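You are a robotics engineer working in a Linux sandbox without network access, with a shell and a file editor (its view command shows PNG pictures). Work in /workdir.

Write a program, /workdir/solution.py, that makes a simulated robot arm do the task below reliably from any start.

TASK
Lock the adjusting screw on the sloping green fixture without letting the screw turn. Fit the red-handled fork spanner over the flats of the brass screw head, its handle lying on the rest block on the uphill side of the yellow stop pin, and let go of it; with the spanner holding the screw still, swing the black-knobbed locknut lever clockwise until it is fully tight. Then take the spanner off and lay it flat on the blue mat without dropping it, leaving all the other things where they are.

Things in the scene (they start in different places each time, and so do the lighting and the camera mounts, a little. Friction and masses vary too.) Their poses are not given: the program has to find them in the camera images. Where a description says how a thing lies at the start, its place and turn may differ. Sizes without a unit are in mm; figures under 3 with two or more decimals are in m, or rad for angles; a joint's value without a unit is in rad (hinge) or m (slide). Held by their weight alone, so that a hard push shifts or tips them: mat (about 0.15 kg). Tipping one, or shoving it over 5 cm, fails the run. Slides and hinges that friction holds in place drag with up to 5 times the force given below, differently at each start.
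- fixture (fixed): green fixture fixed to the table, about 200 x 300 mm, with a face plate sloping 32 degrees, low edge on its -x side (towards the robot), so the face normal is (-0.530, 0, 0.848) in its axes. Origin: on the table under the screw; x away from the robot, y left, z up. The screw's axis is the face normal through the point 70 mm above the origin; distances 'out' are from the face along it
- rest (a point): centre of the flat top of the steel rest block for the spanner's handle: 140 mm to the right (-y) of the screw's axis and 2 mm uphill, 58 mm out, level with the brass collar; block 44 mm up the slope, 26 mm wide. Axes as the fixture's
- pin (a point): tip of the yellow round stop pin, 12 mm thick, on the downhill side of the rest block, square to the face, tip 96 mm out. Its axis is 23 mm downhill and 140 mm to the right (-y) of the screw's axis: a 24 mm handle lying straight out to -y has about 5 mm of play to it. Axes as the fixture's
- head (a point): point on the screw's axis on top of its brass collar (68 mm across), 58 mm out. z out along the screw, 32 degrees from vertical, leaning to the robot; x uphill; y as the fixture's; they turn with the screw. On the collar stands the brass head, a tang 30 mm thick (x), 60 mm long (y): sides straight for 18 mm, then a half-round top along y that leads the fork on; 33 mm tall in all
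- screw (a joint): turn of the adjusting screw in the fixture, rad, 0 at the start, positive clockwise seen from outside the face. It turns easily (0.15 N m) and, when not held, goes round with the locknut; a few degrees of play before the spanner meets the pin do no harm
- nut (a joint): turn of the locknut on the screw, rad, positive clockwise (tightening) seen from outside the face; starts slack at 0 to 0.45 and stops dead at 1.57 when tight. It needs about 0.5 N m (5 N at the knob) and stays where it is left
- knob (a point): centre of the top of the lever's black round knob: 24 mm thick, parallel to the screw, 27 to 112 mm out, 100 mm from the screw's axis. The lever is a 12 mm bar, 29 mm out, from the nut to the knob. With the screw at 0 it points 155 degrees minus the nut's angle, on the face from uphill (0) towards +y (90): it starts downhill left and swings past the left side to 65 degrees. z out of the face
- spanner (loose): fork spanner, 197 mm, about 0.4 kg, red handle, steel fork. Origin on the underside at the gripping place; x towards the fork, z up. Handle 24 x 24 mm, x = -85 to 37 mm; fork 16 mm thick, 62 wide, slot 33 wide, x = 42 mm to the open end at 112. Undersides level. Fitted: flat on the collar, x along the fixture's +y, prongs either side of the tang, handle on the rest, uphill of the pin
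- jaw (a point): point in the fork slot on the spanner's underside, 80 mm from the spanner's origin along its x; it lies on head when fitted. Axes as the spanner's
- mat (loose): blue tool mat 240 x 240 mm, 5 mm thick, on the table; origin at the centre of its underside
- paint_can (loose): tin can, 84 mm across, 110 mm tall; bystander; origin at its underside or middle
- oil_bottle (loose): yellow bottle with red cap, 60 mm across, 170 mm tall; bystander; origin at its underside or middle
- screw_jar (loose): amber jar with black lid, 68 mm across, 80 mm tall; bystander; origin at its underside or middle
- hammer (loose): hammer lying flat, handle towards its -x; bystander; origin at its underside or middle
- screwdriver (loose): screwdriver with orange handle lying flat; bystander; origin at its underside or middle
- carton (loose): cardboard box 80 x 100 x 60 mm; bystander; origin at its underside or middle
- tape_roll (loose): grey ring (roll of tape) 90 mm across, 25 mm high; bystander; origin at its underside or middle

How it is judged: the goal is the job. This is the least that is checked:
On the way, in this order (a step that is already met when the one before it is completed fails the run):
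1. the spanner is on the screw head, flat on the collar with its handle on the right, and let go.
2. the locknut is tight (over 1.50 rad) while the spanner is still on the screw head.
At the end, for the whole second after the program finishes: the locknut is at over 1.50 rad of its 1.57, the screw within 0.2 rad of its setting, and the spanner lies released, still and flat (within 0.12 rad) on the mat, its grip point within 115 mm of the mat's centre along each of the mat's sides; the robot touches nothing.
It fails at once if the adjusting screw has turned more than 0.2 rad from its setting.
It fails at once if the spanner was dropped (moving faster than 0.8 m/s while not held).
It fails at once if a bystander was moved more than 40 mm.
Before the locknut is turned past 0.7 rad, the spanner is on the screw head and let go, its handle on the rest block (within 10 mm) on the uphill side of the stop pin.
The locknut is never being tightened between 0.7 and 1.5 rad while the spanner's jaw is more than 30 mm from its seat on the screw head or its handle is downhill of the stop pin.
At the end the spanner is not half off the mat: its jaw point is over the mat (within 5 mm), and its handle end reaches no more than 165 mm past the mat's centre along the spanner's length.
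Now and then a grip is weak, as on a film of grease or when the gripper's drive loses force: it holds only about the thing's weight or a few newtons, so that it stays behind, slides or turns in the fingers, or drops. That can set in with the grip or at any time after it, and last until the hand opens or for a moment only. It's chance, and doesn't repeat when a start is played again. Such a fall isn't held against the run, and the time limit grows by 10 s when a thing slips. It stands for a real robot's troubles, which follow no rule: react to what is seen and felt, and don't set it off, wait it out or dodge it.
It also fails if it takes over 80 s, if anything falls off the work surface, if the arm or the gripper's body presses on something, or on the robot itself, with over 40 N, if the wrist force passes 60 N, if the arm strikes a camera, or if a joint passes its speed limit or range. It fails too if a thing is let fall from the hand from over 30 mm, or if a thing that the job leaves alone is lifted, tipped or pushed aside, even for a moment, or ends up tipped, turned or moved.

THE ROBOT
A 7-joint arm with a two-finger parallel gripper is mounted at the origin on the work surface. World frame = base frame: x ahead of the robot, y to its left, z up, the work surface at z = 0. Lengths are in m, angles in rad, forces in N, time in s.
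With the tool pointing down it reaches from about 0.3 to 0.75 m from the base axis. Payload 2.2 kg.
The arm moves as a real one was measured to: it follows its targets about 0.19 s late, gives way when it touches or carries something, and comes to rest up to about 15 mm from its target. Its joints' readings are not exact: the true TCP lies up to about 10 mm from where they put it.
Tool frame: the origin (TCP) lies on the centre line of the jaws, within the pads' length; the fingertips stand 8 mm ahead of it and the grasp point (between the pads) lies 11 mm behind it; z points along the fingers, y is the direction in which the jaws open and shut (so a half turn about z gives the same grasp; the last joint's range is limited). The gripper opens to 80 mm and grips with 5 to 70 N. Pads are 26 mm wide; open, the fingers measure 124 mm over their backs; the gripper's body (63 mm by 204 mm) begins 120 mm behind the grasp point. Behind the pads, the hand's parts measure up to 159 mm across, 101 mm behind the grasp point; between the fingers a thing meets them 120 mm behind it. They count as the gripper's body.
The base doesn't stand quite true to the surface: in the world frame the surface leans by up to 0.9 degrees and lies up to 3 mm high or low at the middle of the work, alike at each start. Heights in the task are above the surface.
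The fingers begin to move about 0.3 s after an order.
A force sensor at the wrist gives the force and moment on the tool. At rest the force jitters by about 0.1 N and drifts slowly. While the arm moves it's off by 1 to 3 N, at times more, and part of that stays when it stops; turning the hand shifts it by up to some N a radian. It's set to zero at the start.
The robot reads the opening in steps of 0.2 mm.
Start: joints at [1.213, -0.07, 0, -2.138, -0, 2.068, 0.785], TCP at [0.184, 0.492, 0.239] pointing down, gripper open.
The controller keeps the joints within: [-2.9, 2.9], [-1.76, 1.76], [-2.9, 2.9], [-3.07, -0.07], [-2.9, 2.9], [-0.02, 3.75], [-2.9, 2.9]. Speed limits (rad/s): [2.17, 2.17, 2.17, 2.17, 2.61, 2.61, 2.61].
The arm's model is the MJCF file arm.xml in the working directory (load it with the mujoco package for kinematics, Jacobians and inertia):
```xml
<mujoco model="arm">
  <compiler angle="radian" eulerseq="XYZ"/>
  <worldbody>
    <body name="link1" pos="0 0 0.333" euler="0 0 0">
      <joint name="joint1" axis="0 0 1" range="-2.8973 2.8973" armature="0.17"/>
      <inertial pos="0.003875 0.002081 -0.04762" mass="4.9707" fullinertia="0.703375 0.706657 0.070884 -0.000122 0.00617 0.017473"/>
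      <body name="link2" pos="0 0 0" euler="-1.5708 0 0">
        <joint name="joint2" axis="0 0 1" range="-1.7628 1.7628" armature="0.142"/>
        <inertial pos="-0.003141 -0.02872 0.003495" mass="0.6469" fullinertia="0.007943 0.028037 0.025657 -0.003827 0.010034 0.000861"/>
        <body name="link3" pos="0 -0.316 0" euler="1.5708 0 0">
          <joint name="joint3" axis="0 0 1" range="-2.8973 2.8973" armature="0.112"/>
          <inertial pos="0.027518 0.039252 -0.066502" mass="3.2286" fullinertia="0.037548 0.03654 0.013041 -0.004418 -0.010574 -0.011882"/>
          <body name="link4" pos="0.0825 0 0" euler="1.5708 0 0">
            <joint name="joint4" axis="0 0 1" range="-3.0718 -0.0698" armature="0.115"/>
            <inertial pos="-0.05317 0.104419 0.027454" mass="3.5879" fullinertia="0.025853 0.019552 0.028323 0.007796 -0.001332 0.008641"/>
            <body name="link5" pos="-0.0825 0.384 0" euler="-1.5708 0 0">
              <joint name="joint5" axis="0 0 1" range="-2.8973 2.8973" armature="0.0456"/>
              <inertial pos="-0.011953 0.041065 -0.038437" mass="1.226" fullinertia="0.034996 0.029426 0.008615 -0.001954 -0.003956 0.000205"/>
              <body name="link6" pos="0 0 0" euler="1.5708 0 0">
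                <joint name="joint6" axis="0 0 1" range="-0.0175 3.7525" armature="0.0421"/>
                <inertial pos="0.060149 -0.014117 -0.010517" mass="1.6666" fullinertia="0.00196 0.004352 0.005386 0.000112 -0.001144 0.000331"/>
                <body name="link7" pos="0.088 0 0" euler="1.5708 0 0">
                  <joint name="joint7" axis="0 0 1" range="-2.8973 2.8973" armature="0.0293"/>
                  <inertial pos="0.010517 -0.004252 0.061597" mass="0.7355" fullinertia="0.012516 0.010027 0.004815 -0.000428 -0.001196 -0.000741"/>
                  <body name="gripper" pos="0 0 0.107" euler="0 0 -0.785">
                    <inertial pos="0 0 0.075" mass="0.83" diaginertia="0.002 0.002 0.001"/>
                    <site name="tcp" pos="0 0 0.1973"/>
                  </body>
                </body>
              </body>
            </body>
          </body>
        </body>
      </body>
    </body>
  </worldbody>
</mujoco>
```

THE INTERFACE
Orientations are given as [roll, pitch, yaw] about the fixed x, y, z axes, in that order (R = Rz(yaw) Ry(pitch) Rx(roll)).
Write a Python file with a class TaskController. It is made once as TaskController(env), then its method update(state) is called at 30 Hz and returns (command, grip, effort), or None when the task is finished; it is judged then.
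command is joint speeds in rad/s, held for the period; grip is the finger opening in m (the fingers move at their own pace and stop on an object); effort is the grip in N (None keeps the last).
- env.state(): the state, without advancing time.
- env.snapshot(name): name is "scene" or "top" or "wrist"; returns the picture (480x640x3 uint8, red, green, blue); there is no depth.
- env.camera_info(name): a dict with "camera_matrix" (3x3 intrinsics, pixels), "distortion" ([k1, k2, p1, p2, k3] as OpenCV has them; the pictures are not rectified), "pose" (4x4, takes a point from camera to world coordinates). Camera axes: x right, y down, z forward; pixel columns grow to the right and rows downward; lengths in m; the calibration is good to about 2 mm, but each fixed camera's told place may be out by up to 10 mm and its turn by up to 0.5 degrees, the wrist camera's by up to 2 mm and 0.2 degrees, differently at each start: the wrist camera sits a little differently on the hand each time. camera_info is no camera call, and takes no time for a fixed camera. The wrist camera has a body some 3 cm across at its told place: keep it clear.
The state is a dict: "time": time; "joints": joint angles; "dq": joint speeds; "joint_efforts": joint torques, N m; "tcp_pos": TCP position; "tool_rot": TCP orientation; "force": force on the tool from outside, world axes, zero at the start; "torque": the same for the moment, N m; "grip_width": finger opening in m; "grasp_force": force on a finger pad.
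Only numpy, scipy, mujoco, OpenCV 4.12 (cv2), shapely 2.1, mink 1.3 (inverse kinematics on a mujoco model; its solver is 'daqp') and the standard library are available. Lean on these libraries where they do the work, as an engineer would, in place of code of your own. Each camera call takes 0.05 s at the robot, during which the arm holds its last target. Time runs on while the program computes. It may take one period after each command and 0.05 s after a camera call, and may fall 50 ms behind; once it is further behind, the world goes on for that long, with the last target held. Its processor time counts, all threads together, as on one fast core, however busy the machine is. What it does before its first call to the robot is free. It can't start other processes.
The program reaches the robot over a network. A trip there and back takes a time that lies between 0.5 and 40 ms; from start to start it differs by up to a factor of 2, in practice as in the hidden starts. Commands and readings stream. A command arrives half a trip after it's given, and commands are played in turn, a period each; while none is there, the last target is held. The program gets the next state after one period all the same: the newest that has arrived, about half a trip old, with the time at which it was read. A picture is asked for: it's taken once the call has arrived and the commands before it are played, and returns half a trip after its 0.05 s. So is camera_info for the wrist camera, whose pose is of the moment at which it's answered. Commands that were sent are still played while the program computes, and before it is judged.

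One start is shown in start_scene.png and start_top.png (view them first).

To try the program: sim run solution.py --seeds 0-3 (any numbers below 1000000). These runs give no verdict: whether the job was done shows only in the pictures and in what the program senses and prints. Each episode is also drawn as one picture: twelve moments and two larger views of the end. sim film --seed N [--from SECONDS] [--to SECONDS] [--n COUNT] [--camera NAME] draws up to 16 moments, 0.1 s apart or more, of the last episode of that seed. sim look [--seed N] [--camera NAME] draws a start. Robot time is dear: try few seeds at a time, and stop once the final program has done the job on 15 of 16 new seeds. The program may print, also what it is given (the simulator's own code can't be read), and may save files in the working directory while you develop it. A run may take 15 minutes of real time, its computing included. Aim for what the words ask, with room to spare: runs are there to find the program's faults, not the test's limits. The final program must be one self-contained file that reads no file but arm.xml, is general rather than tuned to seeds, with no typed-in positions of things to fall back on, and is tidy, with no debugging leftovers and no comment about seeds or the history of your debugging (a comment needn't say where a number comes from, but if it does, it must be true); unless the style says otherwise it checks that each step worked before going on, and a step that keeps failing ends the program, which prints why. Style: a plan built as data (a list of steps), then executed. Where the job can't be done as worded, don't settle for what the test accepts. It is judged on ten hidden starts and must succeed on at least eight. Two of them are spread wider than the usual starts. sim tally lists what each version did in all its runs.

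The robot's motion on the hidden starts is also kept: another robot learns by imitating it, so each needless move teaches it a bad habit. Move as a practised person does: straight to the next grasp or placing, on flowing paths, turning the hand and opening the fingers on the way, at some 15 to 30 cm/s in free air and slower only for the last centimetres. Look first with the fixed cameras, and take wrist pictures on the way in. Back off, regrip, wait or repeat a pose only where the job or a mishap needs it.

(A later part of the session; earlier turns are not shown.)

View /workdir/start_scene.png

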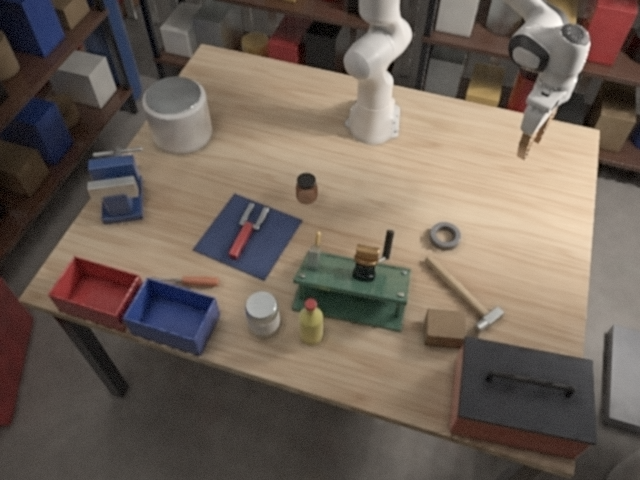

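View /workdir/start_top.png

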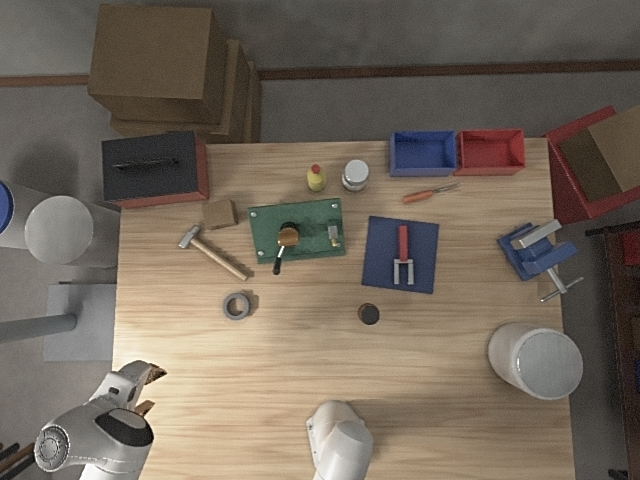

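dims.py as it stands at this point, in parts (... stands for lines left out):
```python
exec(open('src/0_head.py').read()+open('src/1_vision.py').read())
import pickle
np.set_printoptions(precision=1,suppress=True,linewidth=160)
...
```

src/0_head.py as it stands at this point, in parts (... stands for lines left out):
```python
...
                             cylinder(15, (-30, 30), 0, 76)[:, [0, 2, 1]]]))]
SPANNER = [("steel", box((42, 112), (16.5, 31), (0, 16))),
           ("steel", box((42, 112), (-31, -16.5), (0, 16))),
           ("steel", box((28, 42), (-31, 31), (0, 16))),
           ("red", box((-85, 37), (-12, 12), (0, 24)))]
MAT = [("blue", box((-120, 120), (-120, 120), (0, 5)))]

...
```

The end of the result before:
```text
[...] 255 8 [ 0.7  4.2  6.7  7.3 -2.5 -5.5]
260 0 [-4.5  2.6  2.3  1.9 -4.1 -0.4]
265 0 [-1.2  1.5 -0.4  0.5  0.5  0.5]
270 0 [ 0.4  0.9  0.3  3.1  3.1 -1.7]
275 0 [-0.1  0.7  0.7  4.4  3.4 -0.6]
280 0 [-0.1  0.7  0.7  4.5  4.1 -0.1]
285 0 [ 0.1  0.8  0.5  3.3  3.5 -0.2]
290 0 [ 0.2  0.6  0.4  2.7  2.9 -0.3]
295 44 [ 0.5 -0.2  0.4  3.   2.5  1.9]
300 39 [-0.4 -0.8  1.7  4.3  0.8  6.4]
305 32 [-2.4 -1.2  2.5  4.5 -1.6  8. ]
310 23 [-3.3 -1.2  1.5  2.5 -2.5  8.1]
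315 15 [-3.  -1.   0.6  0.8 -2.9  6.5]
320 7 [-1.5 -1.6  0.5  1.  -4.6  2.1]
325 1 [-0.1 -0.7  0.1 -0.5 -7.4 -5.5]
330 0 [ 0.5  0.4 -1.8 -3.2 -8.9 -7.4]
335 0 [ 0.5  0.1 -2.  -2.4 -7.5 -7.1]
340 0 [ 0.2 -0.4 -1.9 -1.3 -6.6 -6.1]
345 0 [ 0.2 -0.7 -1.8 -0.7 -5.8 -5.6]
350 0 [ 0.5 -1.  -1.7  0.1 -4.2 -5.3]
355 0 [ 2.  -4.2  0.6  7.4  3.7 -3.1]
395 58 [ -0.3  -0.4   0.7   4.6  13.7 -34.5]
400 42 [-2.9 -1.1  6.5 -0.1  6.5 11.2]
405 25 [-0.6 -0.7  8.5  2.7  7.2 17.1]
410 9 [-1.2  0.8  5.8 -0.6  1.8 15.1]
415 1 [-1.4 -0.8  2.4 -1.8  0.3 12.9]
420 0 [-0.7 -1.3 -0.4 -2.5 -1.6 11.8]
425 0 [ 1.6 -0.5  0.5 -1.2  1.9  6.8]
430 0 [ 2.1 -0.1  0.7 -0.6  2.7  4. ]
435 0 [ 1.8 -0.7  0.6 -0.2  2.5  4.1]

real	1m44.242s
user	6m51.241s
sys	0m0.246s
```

```bash
cd /workdir; python - <<'E'
def sub(f,*pairs):
    s=open(f).read()
    for a,b in pairs:
        assert a in s,a
        s=s.replace(a,b)
    open(f,'w').write(s)
sub('src/0_head.py',('box((28, 42)','box((29, 42)'),('box((-85, 37)','box((-85, 35)'))
s=open('src/1_vision.py').read()
a=s.index('    def on_level');b=s.index('    def colours_at')
s=s[:a]+'''    def on_plane(self, pixels, plane):
        """Where these pixels' rays meet the xy plane of a frame, in that frame."""
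        camera = relative(plane, self.pose)
        rays = np.c_[pixels, np.ones(len(pixels))] @ (camera[:3, :3] @ np.linalg.inv(self.matrix)).T
        return camera[:2, 3] - rays[:, :2] * camera[2, 3] / rays[:, 2:]

'''+s[b:]
open('src/1_vision.py','w').write(s)
sub('src/2_find.py',('def footprint(view, pixels, height):','def footprint(view, pixels, plane, height):'),
('''    """Frame (x along the longer side), length and width of the rectangle around a patch."""
    centre, (length, width), angle = cv2.minAreaRect(np.float32(view.on_level(pixels, height)[:, :2]))''',
'''    """The rectangle around a patch at a height over a plane: frame (x lengthwise), length, width."""
    centre, (length, width), angle = cv2.minAreaRect(np.float32(view.on_plane(pixels, plane @ shift(z=height))))'''),
('return shift(*centre)','return plane @ shift(*centre)'),('pixels, 0.07)','pixels, TABLE, 0.07)'),('pixels, MAT_TOP)','pixels, TABLE, MAT_TOP)'),('pixels, 0.025)','pixels, TABLE, 0.025)'),
('ON_TABLE = ','TABLE = np.eye(4)\nON_TABLE = '),('(45, 22, 10, 5)','(22, 10, 5, 4)'))
s=open('src/3_arm.py').read()
a=s.index('    def follow');b=s.index('    def stop')
s=s[:a]+'''    def go(self, hand, speed, arch=0.0):
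        """Add a leg to the route, bowed upwards by arch."""
        start, self.goal = self.goal, self._coordinates(hand, self.goal[5])
        for share in np.linspace(0, 1, 9)[1:]:
            point = start + share * (self.goal - start)
            point[2] += 4 * arch * share * (1 - share)
            self.route.append((point, speed))

    def correct(self, hand, speed):
        """Move what is left of the route so that it ends at this frame."""
        change = self._coordinates(hand, self.goal[5]) - self.goal
        self.route = deque((point + change, pace) for point, pace in self.route or [(self.goal, speed)])
        self.goal = self.goal + change

    def coast(self):
        """Give up the route and slow down to rest."""
        self.route.clear()
        self.goal = self.point

'''+s[b:]
a=s.index('    def command');b=s.index('    def push')
s=s[:a]+'''    def command(self):
        """Joint speeds for this period."""
        speeds = self._advance()
        now, joints, rates = self.state["time"], self.state["joints"], self.state["dq"]
        times, *series = map(np.array, zip(*self.sent))
        due, due_rates, asked = (np.array([np.interp(now - lag, times, values)
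                                           for lag, values in zip(self.LAG, past.T)]) for past in series)
        aim = self.reference.q + self.sag
        drive = speeds
        if self.adapting:
            self.sag += 0.055 * (asked - joints - self.sag) / (1 + (rates ** 2 + speeds ** 2) / 0.4)
            aim += 0.5 * (due - joints) + 0.035 * (due_rates - rates)
            drive = speeds + 2 * (due - joints)
        self.friction = np.clip(self.friction + np.clip(8 * drive, -0.35, 0.35), -1, 1)
        wanted = np.clip(aim + self.friction * self.STICTION, *self.range)
        command = np.clip((wanted - self.target) / PERIOD, -0.85 * self.SPEED_LIMITS, 0.85 * self.SPEED_LIMITS)
        self.target = self.target + command * PERIOD
        self.sent.append((now, self.reference.q, speeds, self.target - self.friction * self.STICTION))
        return command

'''+s[b:]
s=s.replace('self.target, self.target)]','self.target, np.zeros(7), self.target)]').replace('[0.008, 0.015, 0.009, 0.019, 0.027, 0.021, 0.025]','[0.005, 0.008, 0.005, 0.011, 0.016, 0.012, 0.018]')
open('src/3_arm.py','w').write(s)
E
cat > src/4_job.py <<'E'
# ---------------------------------------------------------------------------------------------
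# The job
# ---------------------------------------------------------------------------------------------

class Mishap(Exception):
    """A step went wrong in a way that another try may put right."""


TRAVEL, APPROACH, CLOSING_IN, TOUCH = 0.28, 0.16, 0.07, 0.04
OPEN = 0.058
GRIP_HEIGHT = 0.013
SPANNER_EFFORT, KNOB_EFFORT = 60, 50
HOLDING_WIDTHS = (0.017, 0.029)
KNOB_GRIP = shift(KNOB_RADIUS, 0, 0.082) @ turn(y=-0.35)
PICTURE_AGE = 0.03

FIRST_SIGHT = (0.015, 0.015, 0.01, 0.03, 0.03, 0.05)
SEEN_BEFORE = (0.005, 0.005, 0.004, 0.006, 0.006, 0.01)
LYING_FLAT = (0.01, 0.01, 0.005, 0.004, 0.004, 0.08)
IN_FINGERS = (0.008, 0.002, 0.005, 0.004, 0.05, 0.02)


class Job:
    """What is known of the scene, and the steps that the plan is made of."""

    def __init__(self, env, state):
        self.env = env
        self.arm = Arm(state)
        self.opening, self.effort = state["grip_width"], SPANNER_EFFORT
        self.cameras = {name: env.camera_info(name) for name in ("top", "wrist")}
        self.mount = relative(self.arm.tool_at(state["joints"]), self.cameras["wrist"]["pose"])
        self.fixture = self.lever = self.mat = self.spanner = None
        self.in_hand = None
        self.start_axes = self.arm.hand[:3, :3]
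        self.drift_moments = np.diag([1.0, 1.0, 1.0, 1.0, 0.0])

    # Senses

    def sense(self, state):
        before = self.arm.hand[:3, 3]
        self.arm.sense(state)
        if np.linalg.norm(self.arm.hand[:3, 3] - before) > 0.12 * PERIOD:
            # In free air, learn the force sensor's offset, which turns with the hand.
            row = np.c_[self.arm.hand[:3, :3] - self.start_axes, UP * (self.in_hand is not None), state["force"]]
            self.drift_moments += row.T @ row

    @property
    def force(self):
        offset = np.linalg.solve(self.drift_moments[:4, :4], self.drift_moments[:4, 4])[:3]
        return self.arm.state["force"] - (self.arm.hand[:3, :3] - self.start_axes) @ offset

    @property
    def width(self):
        return self.arm.state["grip_width"]

    @property
    def time(self):
        return self.arm.state["time"]

    @property
    def seat(self):
        """The spanner's frame when it is fitted."""
        return self.fixture @ FACE @ shift(0, -JAW, COLLAR_OUT) @ turn(z=np.pi / 2)

    def distance(self, hand):
        return np.linalg.norm(hand[:3, 3] - self.arm.hand[:3, 3])

    def hand_for(self, spanner, height=0.0):
        """The hand's frame that holds the spanner at a height over a given frame."""
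        return spanner @ shift(z=height) @ np.linalg.inv(self.in_hand)

    def look(self, name):
        camera = self.cameras[name]
        image = self.env.snapshot(name)
        self.arm.sense(self.env.state())
        image = cv2.undistort(image, camera["camera_matrix"], camera["distortion"])
        if name != "wrist":
            return View(image, camera["camera_matrix"], camera["pose"])
        tool = self.arm.tool_when(self.time - PICTURE_AGE)
        return View(image, camera["camera_matrix"], tool @ self.mount, finger_model(tool, self.width))

    def hand_in(self, view):
        return view.pose @ np.linalg.inv(self.mount) @ Arm.OVER

    def see_fixture(self, view, spread, spanner):
        hidden = spanner_model(spanner)
        guess, reaches = self.fixture, CLOSE_REACHES
        if spread is FIRST_SIGHT:
            guess, reaches = view.align(fixture_model(guess, self.lever), hidden) @ guess, WIDE_REACHES
        fit = view.fit(fixture_model, guess, spread + (0.05,), reaches, [self.lever], hidden)
        if fit.support < GOOD_SUPPORT:
            raise Mishap("the fixture isn't seen where it should be")
        self.fixture, (self.lever,) = fit.frame, fit.angles

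    def see_spanner(self, view, guess, spread):
        guess = view.align(spanner_model(guess)) @ guess
        fit = view.fit(spanner_model, guess, spread, CLOSE_REACHES)
        if fit.support < GOOD_SUPPORT:
            raise Mishap("the spanner isn't seen where it should be")
        self.spanner = fit.frame

    def see_grip(self, view):
        hand = self.hand_in(view)
        self.see_spanner(view, hand @ self.in_hand, IN_FINGERS)
        self.in_hand = relative(hand, self.spanner)

    def see_mat(self, view, hidden):
        guess = view.align(mat_model(self.mat), hidden) @ self.mat
        fit = view.fit(mat_model, guess, FIRST_SIGHT, WIDE_REACHES, obstacles=hidden)
        if fit.support > 0.75:
            self.mat = fit.frame

    # Moves

    def until(self, condition, timeout=10.0):
        """Follow the route until the condition holds; returns whether it did in time."""
        end = self.time + timeout
        while not condition():
            if self.time > end:
                return False
            yield self.arm.command()
            if self.in_hand is not None and self.width < HOLDING_WIDTHS[0]:
                raise Mishap("the spanner slipped out of the fingers")
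        return True

    def come_within(self, distance, hand):
        if not (yield from self.until(lambda: self.distance(hand) < distance)):
            raise Mishap("the hand didn't get there")

    def close_on(self, thing, effort):
        """Finish the route and grip. The order goes out early, as the fingers are slow to start."""
        free = self.force

        def blocked():
            return (self.force - free) @ self.arm.hand[:3, 2] > 7

        yield from self.until(lambda: self.arm.route_done or blocked())
        if blocked():
            self.arm.stop()
            raise Mishap(f"the fingers met something on the way to the {thing}")
        self.opening, self.effort = 0.0, effort
        yield from self.until(lambda: self.arm.state["grasp_force"] > 0.7 * effort, 1.3)
        if not HOLDING_WIDTHS[0] < self.width < HOLDING_WIDTHS[1]:
            raise Mishap(f"the fingers didn't close on the {thing}")

    def set_down(self, place):
        """Lower the spanner until it bears on something; returns how far above the place that is."""
        free = self.force
        self.arm.go(self.hand_for(place, 0.012), CLOSING_IN)
        self.arm.go(self.hand_for(place, -0.008), TOUCH)
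        if not (yield from self.until(lambda: (self.force - free) @ place[:3, 2] > 5, 4.0)):
            raise Mishap("the spanner didn't come to bear")
        self.arm.stop()
        return relative(place, self.arm.hand @ self.in_hand)[2, 3]

    def let_go(self):
        if self.in_hand is not None:
            self.spanner, self.in_hand = self.arm.hand @ self.in_hand, None
        self.opening = OPEN
        if not (yield from self.until(lambda: self.width > 0.028, 2.0)):
            raise Failure("the fingers don't open")

    # Steps

    def survey(self):
        yield self.arm.command()
        view = self.look("top")
        fits = {"fixture": find_fixture(view), "mat": find_mat(view), "spanner": find_spanner(view)}
        missing = [name for name, fit in fits.items() if fit is None]
        if missing:
            raise Mishap("can't find the " + " or the ".join(missing))
        self.fixture, self.mat, self.spanner = (fit.frame for fit in fits.values())
        self.lever, = fits["fixture"].angles

    def reach_for_spanner(self):
        self.opening = OPEN
        above = self.spanner @ shift(z=0.17)
        self.arm.go(above, TRAVEL, arch=0.02)
        self.arm.go(self.spanner @ shift(z=0.055), APPROACH)
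        yield from self.come_within(0.15, self.spanner)
        view = self.look("wrist")
        from_top = self.mat
        self.see_mat(view, [])
        self.fixture = shift(*self.mat[:3, 3] - from_top[:3, 3]) @ self.fixture
        self.see_spanner(view, self.mat @ relative(from_top, self.spanner), LYING_FLAT)
        self.arm.correct(self.spanner @ shift(z=0.045), APPROACH)

    def grasp_spanner(self):
        self.arm.go(self.spanner @ shift(z=GRIP_HEIGHT), CLOSING_IN)
        yield from self.come_within(0.065, self.spanner)
        self.see_spanner(self.look("wrist"), self.spanner, LYING_FLAT)
        self.arm.correct(self.spanner @ shift(z=GRIP_HEIGHT), CLOSING_IN)
        yield from self.close_on("spanner", SPANNER_EFFORT)
        x, _, z = relative(self.arm.hand, self.spanner)[:3, 3]
        self.in_hand = shift(x, 0, z)

    def lift_spanner(self, height):
        start = self.arm.hand
        self.arm.go(start @ shift(z=0.02), 0.1)
        self.arm.go(start @ shift(z=height), APPROACH)
        yield from self.until(lambda: self.distance(start) > 0.02)
        self.see_grip(self.look("wrist"))

    def fit_spanner(self):
        self.arm.go(self.hand_for(self.seat, 0.12), TRAVEL, arch=0.05)
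        self.arm.go(self.hand_for(self.seat, 0.055), APPROACH)
        yield from self.come_within(0.03, self.hand_for(self.seat, 0.10))
        for spread in (FIRST_SIGHT, SEEN_BEFORE):
            view = self.look("wrist")
            self.see_grip(view)
            self.see_fixture(view, spread, self.spanner)
            self.arm.correct(self.hand_for(self.seat, 0.042), CLOSING_IN)
            yield from self.come_within(0.008, self.hand_for(self.seat, 0.042))
        if (yield from self.set_down(self.seat)) > 0.006:
            raise Mishap("the spanner doesn't go down on the collar")
        yield from self.let_go()

    def knob_grip(self, lever):
        return self.fixture @ FACE @ turn(z=lever) @ KNOB_GRIP

    def off_face(self, hand, distance):
        return shift(*distance * (self.fixture @ FACE)[:3, 2]) @ hand

    def see_fitted(self):
        view = self.look("wrist")
        self.see_spanner(view, self.seat, LYING_FLAT)
        self.see_fixture(view, SEEN_BEFORE, self.spanner)
        jaw, on_rest = transform(relative(self.seat, self.spanner), np.array([(JAW, 0, 0), (-0.06, 0, 0)]))
        if np.linalg.norm(jaw - (JAW, 0, 0)) > 0.008 or abs(on_rest[1]) > 0.012:
            raise Mishap("the spanner isn't on its seat")

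    def reach_for_knob(self):
        start = self.arm.hand
        self.arm.go(self.off_face(start, 0.045), APPROACH)
        self.arm.go(self.off_face(self.knob_grip(self.lever), 0.055), TRAVEL, arch=0.025)
        yield from self.until(lambda: self.distance(start) > 0.05)
        self.see_fitted()
        self.arm.correct(self.off_face(self.knob_grip(self.lever), 0.055), APPROACH)

    def hand_lever(self):
        x, y = relative(self.fixture @ FACE, self.arm.hand)[:2, 3]
        return np.arctan2(y, x) + max(self.width - 0.024, 0) / 2 / KNOB_RADIUS

    def tighten(self):
        arm = self.arm
        arm.go(self.knob_grip(self.lever), 0.1)
        yield from self.come_within(0.05, self.knob_grip(self.lever))
        free = self.force
        yield from self.close_on("knob", KNOB_EFFORT)
        unloaded = arm.sag.copy()
        for angle in np.arange(self.lever, LEVER_TIGHT - 0.45, -0.05):
            arm.go(self.knob_grip(angle), 0.08 if angle > LEVER_TIGHT + 0.05 else TOUCH)
        axes = (self.fixture @ FACE)[:3, :3]
        recent = deque(maxlen=8)
        drag, end = 0.0, self.time + 10
        while True:
            yield arm.command()
            before, self.lever = self.lever, self.hand_lever()
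            outward = axes @ (np.cos(self.lever), np.sin(self.lever), 0)
            forward = np.cross(outward, axes[:, 2])
            force = self.force - free
            load = -force @ forward
            arm.push(load * (self.lever - before) * outward + 1.5 * PERIOD * (force + load * forward))
            recent.append((self.lever, load))
            angles, loads = np.transpose(recent)
            if self.lever > LEVER_TIGHT + 0.08:
                drag = np.median(loads)
            elif load > drag + 6 and np.ptp(angles) < 0.02:
                break
            if np.linalg.norm(force) > 45 or self.time > end:
                break
        arm.stop()
        arm.adapting = False
        for sag in np.linspace(arm.sag, unloaded, 8):
            arm.sag = sag
            yield arm.command()
        yield from self.let_go()
        arm.adapting = True
        if self.lever > LEVER_TIGHT + 0.04:
            raise Mishap("the lever stopped short")

    def return_to_spanner(self):
        self.arm.go(self.off_face(self.arm.hand, 0.055), APPROACH)
        self.arm.go(self.seat @ shift(z=0.09), TRAVEL, arch=0.02)
        self.arm.go(self.seat @ shift(z=0.05), APPROACH)
        yield from self.come_within(0.03, self.seat @ shift(z=0.07))
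        self.see_fitted()
        self.arm.correct(self.spanner @ shift(z=0.045), APPROACH)

    def lay_on_mat(self):
        def place():
            return self.mat @ turn(z=yaw - heading(self.mat)) @ shift(-SPANNER_MIDDLE, 0, MAT_TOP)

        yaw = heading(self.spanner)
        self.arm.go(self.hand_for(place(), 0.13), TRAVEL, arch=0.05)
        self.arm.go(self.hand_for(place(), 0.03), APPROACH)
        yield from self.come_within(0.125, self.hand_for(place()))
        view = self.look("wrist")
        self.see_grip(view)
        self.see_mat(view, spanner_model(self.spanner))
        self.arm.correct(self.hand_for(place(), 0.03), APPROACH)
        if (yield from self.set_down(place())) > 0.008:
            raise Mishap("the spanner doesn't go down on the mat")
        yield from self.let_go()

    def withdraw(self):
        above = shift(z=0.07) @ self.arm.hand
        self.arm.go(above, APPROACH)
        yield from self.until(lambda: self.arm.route_done)
        self.see_spanner(self.look("wrist"), self.spanner, LYING_FLAT)
        lying = relative(self.mat, self.spanner)
        corners = transform(lying, np.vstack([points for _, points in SPANNER]))
        if abs(corners[:, :2]).max() > MAT_SIDE / 2 or tilt(lying) > 0.1:
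            raise Mishap("the spanner doesn't lie flat on the mat")


E
cat > src/5_plan.py <<'E'
PLAN = [(Job.survey,), (Job.reach_for_spanner,), (Job.grasp_spanner,), (Job.lift_spanner, .11), (Job.fit_spanner,), (Job.reach_for_knob,), (Job.tighten,),
 (Job.return_to_spanner,), (Job.grasp_spanner,), (Job.lift_spanner, .07), (Job.lay_on_mat,), (Job.withdraw,)]


class TaskController:
    def __init__(self, env):
        self.job = Job(env, env.state())
        self.commands = self.execute()

    def execute(self):
        for f,*a in PLAN:
            self.step=f.__name__
            try: yield from f(self.job,*a)
            except Mishap as e:
                print(self.step,e); return

    def update(self, state):
        self.job.sense(state)
        command = next(self.commands, None)
        return None if command is None else (command, self.job.opening, self.job.effort)
E
cat > devtail.py <<'E'


import pickle as _p, traceback as _tb
_L=dict(log=[],fits=[],views=[])
_fit=View.fit
def _f(s,model,frame,spread,reaches,angles=(),obstacles=()):
    r=_fit(s,model,frame,spread,reaches,angles,obstacles);_L['fits'].append((len(_L['views'])-1,model.__name__,frame,r.frame,list(r.angles),r.support));return r
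View.fit=_f
_look=Job.look
def _l(s,name):
    t=s.time;snap=s.env.snapshot
    v=_look(s,name);_L['views'].append(dict(name=name,t0=t,t=s.time,image=v.image,matrix=v.matrix,pose=v.pose,obstacles=v.obstacles,readings=list(s.arm.readings),mount=s.mount,held=s.in_hand is not None));return v
Job.look=_l
_T=TaskController
class TaskController(_T):
    def update(s,st):
        try: r=_T.update(s,st)
        except Exception: print(_tb.format_exc()); r=None
        j=s.job;a=j.arm
        g=s.commands.gi_yieldfrom
        _L['log'].append(dict(st=st,step=g.__name__ if g else '',ref=a.reference.q,target=a.target,sag=a.sag.copy(),force=j.force,cmd=r,lever=j.lever,fixture=j.fixture,in_hand=j.in_hand,spanner=j.spanner,mat=j.mat))
        n=len(_L['log'])
        if n==3: s.key=int(_L['views'][0]['image'].sum())%1000000; print('KEY',s.key); s.f=open(f'd/run_{s.key}.pkl','wb'); s.n=dict(log=0,fits=0,views=0)
        if n>=3:
            _p.dump({k:v[s.n[k]:] for k,v in _L.items()},s.f);s.f.flush();s.n={k:len(v) for k,v in _L.items()}
        return r
E
cat > go.sh <<'E'
#!/bin/bash
cd /workdir; cat src/*.py > solution.py; cat solution.py devtail.py $2 > dev.py; sim run dev.py --seeds $1 | tee last.log | grep -v -e drawn -e KEY -e printed: | sed 's/peaks (.*limit)//'
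awk '/^seed [0-9]+:/{s=$2+0} /KEY/{system("mv d/run_"$2".pkl d/s"s".pkl")}' last.log; cat last.log >> all.log
E
chmod +x go.sh
cat >> util.py <<'E'
def load(seed):
    L=dict(log=[],fits=[],views=[]);f=open(f'd/s{seed}.pkl','rb')
    try:
        while 1:
            for k,v in pickle.load(f).items(): L[k]+=v
    except EOFError: return L
def viewof(d):
    v=View(d['image'],d['matrix'],d['pose'],d['obstacles']);v.image=d['image'];return v
E
cat > fits.py <<'E'
from util import *
import sys
L=load(sys.argv[1]);ims=[]
for i,d in enumerate(L['views']):
    v=viewof(d);parts=[];H=d['pose']@np.linalg.inv(d['mount'])@Arm.OVER
    for k,n,g,f,an,su in L['fits']:
        if k==i and n!='<lambda>':
            parts+=globals()[n](f,*an)
            if len(sys.argv)<3: print(i,'%.2f %.2f'%(d['t0'],d['t']),n[:7],wsix(f),np.degrees(an),'%.2f'%su,six(relative(H,f)) if n[0]=='s' else wsix(f@FACE@shift(z=.07))[:3] if n[0]=='f' else '')
    ims.append(cv2.putText(draw(v,parts),'%d %.1f'%(i,d['t']),(5,20),0,.7,(0,0,0),2))
sheet([cv2.resize(i,None,fx=.75,fy=.75,interpolation=cv2.INTER_AREA) for i in ims],4)
E
cat > tr.py <<'E'
from util import *
import sys
L=load(sys.argv[1]);t0,t1,k=map(float,sys.argv[2:5]);a=Arm(L['log'][0]['st'])
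for l in [l for l in L['log'] if t0<l['st']['time']<t1][::int(k)]:
    st=l['st'];H=toolof(st)@Arm.OVER;R=a.tool_at(l['ref'])@Arm.OVER
    print('%.2f'%st['time'],l['step'][:9],H[:3,3]*1e3,'e',six(relative(R,H)).round().astype(int),'F',H[:3,:3].T@l['force'],'%.1f %.0f'%(st['grip_width']*1e3,st['grasp_force']),'%.1f'%np.degrees(l['lever'] or 0))
E
./go.sh 1; python fits.py 1; python tr.py 1 3 80 5
```

View /workdir/pics/a.png

```text
seed 1: ran (27.04 s)
  : {'wrist_N': 14.33, 'joint_speed': 0.83}
1 run
0 0.05 0.13 fixture [588.4  46.   -0.3  -0.1   0.  181.4] [146.] 0.80 [551.9  39.3 129. ]
0 0.05 0.13 mat_mod [ 422.2 -307.5   -0.2    0.    -0.  3107.7] [] 0.89 
0 0.05 0.13 spanner [ 356.7 -254.     5.     0.     0.  2366.4] [] 0.49 [-475.8 -312.2 -948.1  495.2  192.7 2343.8]
0 0.05 0.13 spanner [ 392.  -288.2    5.     0.     0.  -760.7] [] 0.99 [-442.9 -345.7 -962.7 -151.3  397.1 -730. ]
1 3.60 3.67 mat_mod [ 432.6 -330.4    2.5   -2.7   22.1 3116.1] [] 0.97 
1 3.60 3.67 spanner [ 400.  -308.5    7.7   -2.5   22.7 -745.5] [] 0.85 [  20.9   -6.2 -134.5  -16.   -20.    26.9]
2 4.28 4.35 spanner [ 399.9 -307.5    8.5   -2.4   22.9 -741.5] [] 0.80 [ -1.7  -1.8 -56.5  -9.1  12.    6.9]
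3 6.35 6.43 spanner [ 399.7 -304.4   42.6    1.8   20.4 -739.5] [] 0.70 [ -2.8   1.8 -10.4  -0.5  -3.6   1.1]
4 8.40 8.48 spanner [ 514.7  -73.7  219.6 -505.3 -109.1 1676.7] [] 0.72 [-3.   1.6 -9.7 -0.2 -8.7  1.2]
4 8.40 8.48 fixture [608.2  27.6   1.4 -27.3  28.6 207.4] [145.6] 0.81 [568.3  23.6 129.9]
5 9.18 9.26 spanner [ 566.5  -51.7  158.3 -541.3  -96.7 1775.1] [] 0.67 [ -3.    1.7  -9.9   0.7 -14.1   0.9]
5 9.18 9.26 fixture [605.8  24.4   2.8 -26.1  27.5 194.8] [145.2] 0.69 [566.1  20.8 131.3]
6 11.72 11.80 spanner [ 583.9  -57.2  124.9 -542.   -79.3 1758.3] [] 0.70 [ -30.3    7.6  -58.5  -66.2   41.8 -253.8]
6 11.72 11.80 fixture [600.4  29.3   3.1 -26.5  30.4 210.7] [145.9] 0.73 [560.7  25.5 131.6]
7 18.97 19.05 spanner [ 588.9  -64.4  121.2 -540.5  -84.8 1740.9] [] 0.77 [-26.9   5.1 -93.2  18.7  25.3   0.4]
7 18.97 19.05 fixture [606.8  23.    0.8 -26.9  28.4 203.6] [59.7] 0.75 [567.   19.2 129.3]
8 19.38 19.47 spanner [ 589.3  -63.5  121.1 -540.4  -84.2 1729.9] [] 0.71 [-18.3  -3.7 -57.4   6.   15.  -41.9]
9 21.53 21.61 spanner [ 572.9  -69.1  145.1 -526.5  -70.6 1736.4] [] 0.65 [ 2.6  1.8 -9.2  0.6  6.7  7. ]
10 23.21 23.28 spanner [ 430.3 -338.5  122.    -7.2   27.4 1737.4] [] 0.69 [  3.2   1.5 -10.1   0.9  12.3   9.8]
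10 23.21 23.28 mat_mod [ 429.8 -335.4    2.1    1.4   35.9 3116.8] [] 0.99 
11 25.65 25.73 spanner [ 430.5 -350.7   11.9    0.5   32.8 1730.4] [] 0.84 [ 11.    9.7 -86.   10.9  -2.7   7.9]
3.03 reach_for [ 358.3 -180.3  200.6] e [-57  38  18   3 -29 157] F [ 0.4 -0.3 -0.2] 58.0 0 146.0
3.20 reach_for [ 369.6 -223.6  193.1] e [-52  28  23   4 -24 132] F [ 0.7  0.3 -0.7] 58.0 0 146.0
3.37 reach_for [ 380.4 -263.8  183.1] e [-25  10  35   4 -18  53] F [ 0.2 -1.3  0.3] 58.0 0 146.0
3.53 reach_for [ 387.6 -287.6  162.6] e [-3 -3 42  3 -8 -3] F [ 0.2 -1.9  0.5] 58.0 0 146.0
3.77 grasp_spa [ 392.5 -288.   120.6] e [ -1   1  26   1  11 -12] F [ 0.   0.4 -1.2] 58.0 0 146.0
3.94 grasp_spa [ 394.2 -287.9  102.9] e [ -9   6  30   8  16 -18] F [-0.1 -0.5 -0.3] 58.0 0 146.0
4.11 grasp_spa [ 396.8 -292.4   85. ] e [-12   8  31  16   9 -10] F [-0.1  0.7 -0.2] 58.0 0 146.0
4.28 grasp_spa [ 401.2 -303.8   69.8] e [ -1   3  30  10 -12  -3] F [-0.2 -0.2  0.4] 58.0 0 146.0
4.52 grasp_spa [ 402.1 -310.1   45.9] e [ 4 -1 17  7 -8 -6] F [ 0.   0.2 -0.1] 58.0 0 146.0
4.68 grasp_spa [ 402.6 -310.5   35.8] e [ 4 -1 13  6 -8 -6] F [ 0.  -0.1 -0. ] 58.0 0 146.0
4.85 grasp_spa [ 402.  -308.4   26.5] e [ 3  1  5  5 -2 -2] F [0.2 0.1 0.2] 58.0 0 146.0
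5.02 grasp_spa [ 401.9 -306.3   20.4] e [ 1  2 -1  5  2  1] F [ 0.1 -0.3  3.4] 58.0 2 146.0
5.18 grasp_spa [ 401.9 -306.4   20.3] e [ 1  2 -1  4  2  1] F [-0.9  0.5  4.4] 58.0 2 146.0
5.35 grasp_spa [ 400.9 -307.8   20.3] e [ 1  0 -1  3  2  0] F [-0.1 -1.   4.1] 48.0 2 146.0
5.52 grasp_spa [ 400.5 -308.7   20.5] e [ 2 -1 -1  2  1 -1] F [-0.  -0.7  3.3] 31.6 1 146.0
5.68 lift_span [ 401.1 -308.3   20.5] e [ 2  0 -1  2  0  1] F [-0.4 -0.9  1.7] 21.6 61 146.0
5.85 lift_span [ 401.1 -308.3   20.6] e [ 1  0 -6  1  0  0] F [-0.5 -0.8  1.3] 21.6 61 146.0
6.02 lift_span [ 401.1 -308.2   20.6] e [  0   0 -23   0   0   0] F [ 0.2 -0.5 -1.3] 21.6 61 146.0
6.18 lift_span [ 398.8 -306.    23.5] e [ -3   0 -45  -2  11   1] F [-0.3 -0.1 -4.9] 21.6 60 146.0
6.35 fit_spann [ 398.9 -306.    42.3] e [ -3   0 -53  -2  12   1] F [-0.   0.9 -4. ] 21.6 60 146.0
6.60 fit_spann [ 404.9 -310.6   90.8] e [  6  -3 -32  -6  -6 -23] F [ 0.4 -0.  -2.8] 21.6 60 146.0
6.77 fit_spann [ 401.5 -305.5  108.7] e [   0  -19  -42  -34   29 -178] F [-0.3 -0.5 -3.8] 21.6 60 146.0
6.93 fit_spann [ 403.7 -296.2  128.9] e [ -12  -38  -46  -58   77 -341] F [-0.9 -1.5 -3.9] 21.6 60 146.0
7.10 fit_spann [ 415.8 -275.   153.6] e [ -24  -38  -42  -35  107 -401] F [-0.8 -0.5 -3.7] 21.6 60 146.0
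7.27 fit_spann [ 430.7 -250.   181.9] e [ -31  -31  -31  -10  106 -403] F [-0.3 -1.4 -3.6] 21.6 60 146.0
7.43 fit_spann [ 441.6 -223.2  205.8] e [ -38  -20  -18   18  103 -404] F [-0.9  0.2 -2.9] 21.6 60 146.0
7.60 fit_spann [ 453.2 -197.9  222.4] e [ -41  -10   -9   42   92 -404] F [-1.7  0.4 -3.4] 21.6 60 146.0
7.77 fit_spann [ 465.3 -172.8  232.5] e [ -41    0   -1   63   76 -405] F [-1.8 -0.  -2.5] 21.6 60 146.0
7.93 fit_spann [ 478.  -147.6  239.4] e [ -38    7    7   77   57 -405] F [-1.4  0.4 -2.5] 21.6 60 146.0
8.10 fit_spann [ 490.3 -122.5  242.2] e [ -34   12   15   84   34 -400] F [-1.   1.8 -2.4] 21.6 60 146.0
8.27 fit_spann [501.9 -97.3 239.8] e [ -22   11   25   64   10 -299] F [-0.5  2.  -2.6] 21.6 60 146.0
8.52 fit_spann [514.4 -65.8 224.7] e [  5   5  29   2 -14 -52] F [ 1.1  3.  -2.9] 21.6 60 145.6
8.68 fit_spann [522.8 -62.4 213.4] e [  4   5  41  -6 -18 -24] F [ 0.5  2.5 -3. ] 21.6 60 145.6
8.85 fit_spann [535.1 -63.1 198. ] e [ -3   7  39  -5 -27 -45] F [-1.1  2.2 -2.8] 21.6 60 145.6
9.02 fit_spann [550.1 -55.6 181.3] e [  1   3  20  -9 -23 -35] F [-1.   2.6 -3.7] 21.6 60 145.6
9.18 fit_spann [560.5 -48.6 169.2] e [  7   0   4  -6  -9 -13] F [ 1.1  1.9 -3.8] 21.6 60 145.2
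9.43 fit_spann [565.2 -57.1 165.7] e [-2 -1 -2 -1  4 -2] F [-0.5  2.2 -3.4] 21.6 60 145.2
9.59 fit_spann [564.8 -56.9 166.1] e [ 0 -2  4 -1 -2  2] F [ 0.6  1.9 -3. ] 21.6 60 145.2
9.76 fit_spann [564.4 -56.2 166.1] e [ 0 -2 15 -5 -4 -2] F [ 0.3  1.8 -2.5] 21.6 60 145.2
9.93 fit_spann [565.3 -56.4 162.7] e [  0  -1  22 -11  -6 -11] F [-0.1  2.2 -2.4] 21.6 60 145.2
10.09 fit_spann [569.  -55.2 152.4] e [  1   1  19  -8  -5 -12] F [ 0.3  1.9 -3.2] 21.6 60 145.2
10.26 fit_spann [576.3 -56.  142.6] e [ -1   1  14  -4   0 -11] F [ 0.   1.2 -3. ] 21.6 60 145.2
10.43 fit_spann [581.2 -57.1 134.3] e [ -3   2   9   0   1 -11] F [ 0.1  1.3 -2.9] 21.6 60 145.2
10.59 fit_spann [583.4 -57.3 132.2] e [ 0 -1  0 -4  2  1] F [0.6 3.3 5.2] 21.6 60 145.2
10.76 fit_spann [583.4 -58.4 132.2] e [-1  0  0 -5  2 -2] F [0.6 2.4 1. ] 21.6 60 145.2
10.93 reach_for [584.7 -58.9 133.3] e [-2 -2  0 -7  2  1] F [ 0.2  0.8 -0.5] 28.7 0 145.2
11.09 reach_for [586.7 -58.9 135.1] e [-2 -4 -5 -9  3 -3] F [-0.2 -0.2  0.1] 44.8 0 145.2
11.26 reach_for [587.3 -58.5 135.5] e [ -1  -4 -26  -6   3  -8] F [-0.2 -0.  -0.2] 57.1 0 145.2
11.43 reach_for [585.5 -61.1 140. ] e [-17  -8 -46 -24  26 -94] F [-0.   0.4 -1.6] 58.0 0 145.2
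11.59 reach_for [576.5 -59.7 157.9] e [ -54  -11  -40  -65   80 -263] F [-1.1  0.7  0.1] 58.0 0 145.2
11.83 tighten [535.3 -20.3 177.7] e [ -48   -6   -8  -39   81 -239] F [-0.4 -1.3  1.7] 58.0 0 145.9
12.00 tighten [504.8   4.3 175.4] e [ -52    6   11  -27  107 -319] F [-1.5  0.  -0. ] 58.0 0 145.9
12.17 tighten [476.6  28.6 162.8] e [ -37   10   23   -5   78 -246] F [ 0.7 -0.4 -0.4] 58.0 0 145.9
12.33 tighten [455.   50.3 146. ] e [  -6    3   24    2   29 -100] F [-0.2  0.1 -0.4] 58.0 0 145.9
12.50 tighten [448.9  61.2 135.5] e [11 -2 29 -6  6 -9] F [ 0.8 -0.6  0.7] 58.0 0 145.9
12.67 tighten [457.1  62.  126.1] e [ 10  -2  31 -15  12   2] F [-0.2 -0.3  1.1] 58.0 0 145.9
12.83 tighten [466.2  62.5 111.5] e [  5  -1  18 -12   9   3] F [-0.7  0.2 -0.1] 58.0 0 145.9
13.00 tighten [473.8  64.1  99.8] e [ 1 -2  5 -5  6  3] F [-0.5  0.4  0.1] 58.0 0 145.9
13.17 tighten [476.9  63.2  95.1] e [-2 -1  0  1  3  3] F [ 0.  -0.4  0.1] 58.0 0 145.9
13.33 tighten [477.7  61.9  95.1] e [-3  0  0  2  5  1] F [-0.1 -0.3  0.2] 53.9 0 145.9
13.50 tighten [477.6  62.8  95.1] e [-3  0  0  1  5  1] F [ 0.  -0.4  0.3] 38.2 0 145.9
13.67 tighten [477.8  65.6  95.6] e [-2 -3  0 -2  4  2] F [-2.7  0.6  0.5] 21.6 22 145.9
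13.83 tighten [477.9  65.5  95.6] e [-2 -2  0  4  4 16] F [-1.5 -2.7 -0.4] 21.1 50 144.1
14.00 tighten [477.9  65.5  95.7] e [-2  7  0 32  4 95] F [-1.  -1.4  0.2] 21.1 50 144.0
14.17 tighten [478.5  66.6  96.2] e [ -4  19   1  60   5 168] F [-0.4 -1.5 -2.8] 21.1 50 143.2
14.33 tighten [481.8  75.7  99.2] e [ -4  22   1  67   5 187] F [-1.1 -0.7 -1.8] 21.1 50 137.3
14.50 tighten [484.5  80.7 101.3] e [ -6  29   1  74   7 188] F [ 0.7  3.5 -1.1] 21.1 50 133.8
14.67 tighten [490.7  90.9 106.1] e [ -6  29   1  75   6 187] F [-0.4  4.5 -0.2] 21.1 50 126.3
14.83 tighten [498.7 101.1 112.2] e [ -5  28   0  75   5 183] F [ 0.8  5.4 -1.5] 21.1 50 117.9
15.00 tighten [508.  109.9 118.9] e [ -4  27   0  75   3 180] F [ 0.9  5.8 -2.1] 21.1 50 109.7
15.17 tighten [518.1 116.8 125.9] e [ -3  27   0  74   0 174] F [ 2.6  6.4 -4. ] 21.1 50 101.6
15.33 tighten [528.8 122.  133. ] e [ -3  26  -1  75  -2 172] F [ 2.9  6.7 -3.9] 21.1 50 93.7
15.50 tighten [539.7 125.4 140.1] e [ -2  26  -2  74  -2 168] F [ 2.4  5.9 -4.3] 21.1 50 86.1
15.67 tighten [550.8 127.  147.2] e [ -1  23  -2  62  -3 132] F [ 3.1  6.6 -3.9] 21.1 50 78.7
15.83 tighten [560.2 127.1 153. ] e [ 1 19 -3 49 -5 93] F [ 2.8  6.4 -3.4] 21.1 50 72.6
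16.00 tighten [567.2 126.4 157.3] e [ 1 18 -3 45 -6 81] F [ 2.4  6.1 -2.9] 21.1 50 68.0
16.17 tighten [573.  125.3 160.7] e [ 2 18 -4 46 -6 82] F [ 3.2  6.8 -3.5] 21.1 50 64.3
16.33 tighten [578.7 123.8 164.1] e [ 2 18 -4 46 -6 83] F [ 2.2  6.4 -3.3] 21.1 50 60.6
16.50 tighten [584.1 121.9 167.4] e [ 2 19 -4 47 -6 85] F [ 1.6  6.8 -3.7] 21.1 50 56.9
16.67 tighten [589.6 119.5 170.5] e [ 2 19 -4 47 -7 85] F [ 1.8  6.7 -3.4] 21.1 50 53.3
16.83 tighten [590.2 118.6 170.7] e [ 1 23 -4 49 -6 72] F [ 1.  11.8 -2. ] 21.1 50 52.8
17.00 tighten [590.3 118.  170.6] e [  0   0   0  -7   0 -27] F [-0.1 15.2  0.5] 21.1 50 52.7
17.17 tighten [590.  118.7 170.3] e [  0   1   0  -7   0 -23] F [-0.8  5.7  3.9] 21.1 50 52.7
17.33 tighten [589.8 118.7 170.1] e [  0   1   0  -6   1 -14] F [0.9 4.4 5.1] 21.1 50 52.7
17.50 tighten [589.8 118.7 170.1] e [  0   1   0  -6   1 -13] F [0.9 4.1 4.8] 21.5 36 52.7
17.67 return_to [589.8 117.7 169.5] e [ -2   0  -1  -6   2 -15] F [-0.3  0.5  0. ] 34.5 0 52.7
17.83 return_to [590.  116.6 169.5] e [ -6  -1 -12  -6   3 -10] F [ 0.3  0.5 -0. ] 51.0 0 52.7
18.00 return_to [589.8 116.1 170. ] e [-14  -1 -35   3   3  10] F [-0.2  0.3 -0.4] 57.8 0 52.7
18.17 return_to [584.4 114.7 179.1] e [ -2   8 -51  11 -30 -70] F [-0.7  0.6 -0.8] 58.0 0 52.7
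18.33 return_to [574.2 104.2 202.2] e [  39   12  -46   -6  -91 -220] F [ 1.   0.5 -1.3] 58.0 0 52.7
18.50 return_to [563.7  75.2 223.5] e [  66   -7  -25  -39 -127 -289] F [1.8 0.8 1.1] 58.0 0 52.7
18.67 return_to [554.3  22.3 229. ] e [  56  -28    0  -67 -107 -291] F [-1.4 -1.   0.8] 58.0 0 52.7
18.83 return_to [542.3 -20.2 218.4] e [  35  -22   22  -45  -67 -183] F [-0.1 -0.1  1.2] 58.0 0 52.7
19.08 grasp_spa [537.8 -53.  195.9] e [  6  -1  29 -18 -17 -22] F [-1.2  0.4  0.2] 58.0 0 59.7
19.25 grasp_spa [542.3 -53.4 181.2] e [ 10   3  25  -9 -13  14] F [-0.3 -0.5  0.3] 58.0 0 59.7
19.50 grasp_spa [555.  -54.7 163.4] e [14  3 15 -5 -9 21] F [0.4 0.  0.2] 58.0 0 59.7
19.67 grasp_spa [560.6 -62.4 156.4] e [ 6  4 18 -1 -1  7] F [-0.   0.7  0.5] 58.0 0 59.7
19.83 grasp_spa [566.7 -65.1 150.1] e [ 2  3 20 -4 -4  7] F [-0.1  0.  -0.1] 58.0 0 59.7
20.00 grasp_spa [574.  -65.3 141. ] e [ 1  2 12 -1 -3 -4] F [ 0.1  0.2 -0.1] 58.0 0 59.7
20.17 grasp_spa [578.9 -65.1 132.5] e [ 0  3  2  3 -4 -4] F [ 0.3  0.3 -0.2] 58.0 0 59.7
20.33 grasp_spa [582.4 -66.1 129.9] e [-2  1 -2  4 -2 -4] F [ 0.   0.4 -0.6] 58.0 0 59.7
20.50 grasp_spa [583.4 -65.8 130.6] e [-1  0 -2  2 -2 -3] F [-0.   0.3 -0.2] 53.9 0 59.7
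20.67 grasp_spa [583.7 -65.4 130.9] e [-1  0 -2  1 -1 -3] F [-0.3  0.  -0.1] 38.2 0 59.7
20.83 lift_span [583.1 -65.6 130.4] e [-1  0 -2  2  0 -3] F [0.5 2.2 5.1] 21.8 46 59.7
21.00 lift_span [583.  -65.7 130.4] e [-1  0 -5  1  0 -2] F [0.3 1.9 2.8] 21.6 60 59.7
21.17 lift_span [583.  -65.7 130.4] e [  0   0 -20   0   0   0] F [-0.3  0.3 -0.8] 21.6 60 59.7
21.33 lift_span [582.3 -66.1 131.9] e [  0   0 -42   5   1   3] F [ 0.5 -0.  -4.5] 21.6 60 59.7
21.50 lift_span [575.9 -70.3 143.9] e [ -4  -1 -49  14   4   6] F [-0.2  1.2 -4.6] 21.6 60 59.7
21.74 lay_on_ma [554.7 -70.9 172.6] e [  4   0 -22   4  -1  12] F [-0.2  2.3 -1.9] 21.6 60 59.7
21.91 lay_on_ma [543.5 -69.9 181.6] e [ 32  -4 -27 -50  -6  12] F [ 0.7  2.7 -2.7] 21.6 60 59.7
22.07 lay_on_ma [535.4 -82.8 188.4] e [  59  -16  -36 -105   -9   13] F [ 1.7  1.9 -4.5] 21.6 60 59.7
22.24 lay_on_ma [ 521.1 -120.1  203.2] e [  64  -26  -24 -126   -9   10] F [ 1.2 -0.2 -3.7] 21.6 60 59.7
22.41 lay_on_ma [ 495.7 -169.9  213.8] e [  57  -23   -2 -127   -8   -6] F [-1.5  1.9 -3.2] 21.6 60 59.7
22.57 lay_on_ma [ 475.8 -207.3  216.6] e [  61  -23   18 -132   -4    1] F [ 1.1  0.4 -2.4] 21.6 60 59.7
22.74 lay_on_ma [ 460.6 -245.   206.7] e [  61  -23   33 -125    0    2] F [-0.2  0.5 -2.8] 21.6 60 59.7
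22.91 lay_on_ma [ 446.1 -286.1  186. ] e [ 48 -15  40 -98   3   1] F [-0.1 -0.2 -3.4] 21.6 60 59.7
23.07 lay_on_ma [ 435.2 -321.5  160.4] e [ 21  -2  41 -42   5   0] F [-0.2  0.4 -3.9] 21.6 60 59.7
23.32 lay_on_ma [ 433.2 -343.9  121.5] e [ 0  3 29  0 -1 -1] F [-1.1  0.3 -3.3] 21.6 60 59.7
23.48 lay_on_ma [ 435.2 -342.3   97.7] e [  4   0  31   4 -12   6] F [-0.2  0.  -3.8] 21.6 60 59.7
23.65 lay_on_ma [ 436.5 -343.    76.8] e [  6  -3  31   0 -14   2] F [ 0.3  0.4 -3.5] 21.6 60 59.7
23.82 lay_on_ma [ 434.  -347.8   55.2] e [ 2  0 22  2 -9 -3] F [-0.8 -0.1 -3.6] 21.6 60 59.7
23.98 lay_on_ma [ 433.  -350.9   37.8] e [ 0  1 13  2 -6 -4] F [ 0.6 -0.2 -3.8] 21.6 60 59.7
24.15 lay_on_ma [ 433.1 -351.    26.7] e [ 0  1  8  2 -6 -3] F [ 0.4  0.1 -3.6] 21.6 60 59.7
24.32 lay_on_ma [ 433.8 -351.5   21.2] e [ 0  0  9  0 -3 -3] F [0.1 0.7 0.5] 21.6 62 59.7
24.48 lay_on_ma [ 434.  -351.6   21. ] e [0 0 0 0 0 0] F [1.4 1.6 2.1] 21.6 62 59.7
24.65 lay_on_ma [ 434.  -351.5   21. ] e [0 0 0 0 0 0] F [1.6 1.9 1.8] 21.6 62 59.7
24.82 withdraw [ 435.4 -352.4   21.9] e [-1 -1  1 -3  4  1] F [-0.4 -0.3  0.1] 31.8 0 59.7
24.98 withdraw [ 435.6 -352.2   21.9] e [-1 -2 -8 -3  3  1] F [-0.  -0.2 -0.1] 48.2 0 59.7
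25.15 withdraw [ 436.3 -352.6   23.3] e [  0  -2 -30  -4   4   1] F [ 0.1 -0.2 -0.6] 57.6 0 59.7
25.32 withdraw [ 437.7 -353.9   37.3] e [ -1  -3 -41  -4   5   0] F [ 0.2 -0.  -0.9] 58.0 0 59.7
25.48 withdraw [ 442.  -357.7   68. ] e [ -6  -6 -23  -9  11  -1] F [-0.7 -0.3 -0.3] 58.0 0 59.7
25.65  [ 442.2 -358.1   95.3] e [ -7  -6   3 -11  15  -2] F [-0.7 -0.4  1.5] 58.0 0 59.7
```

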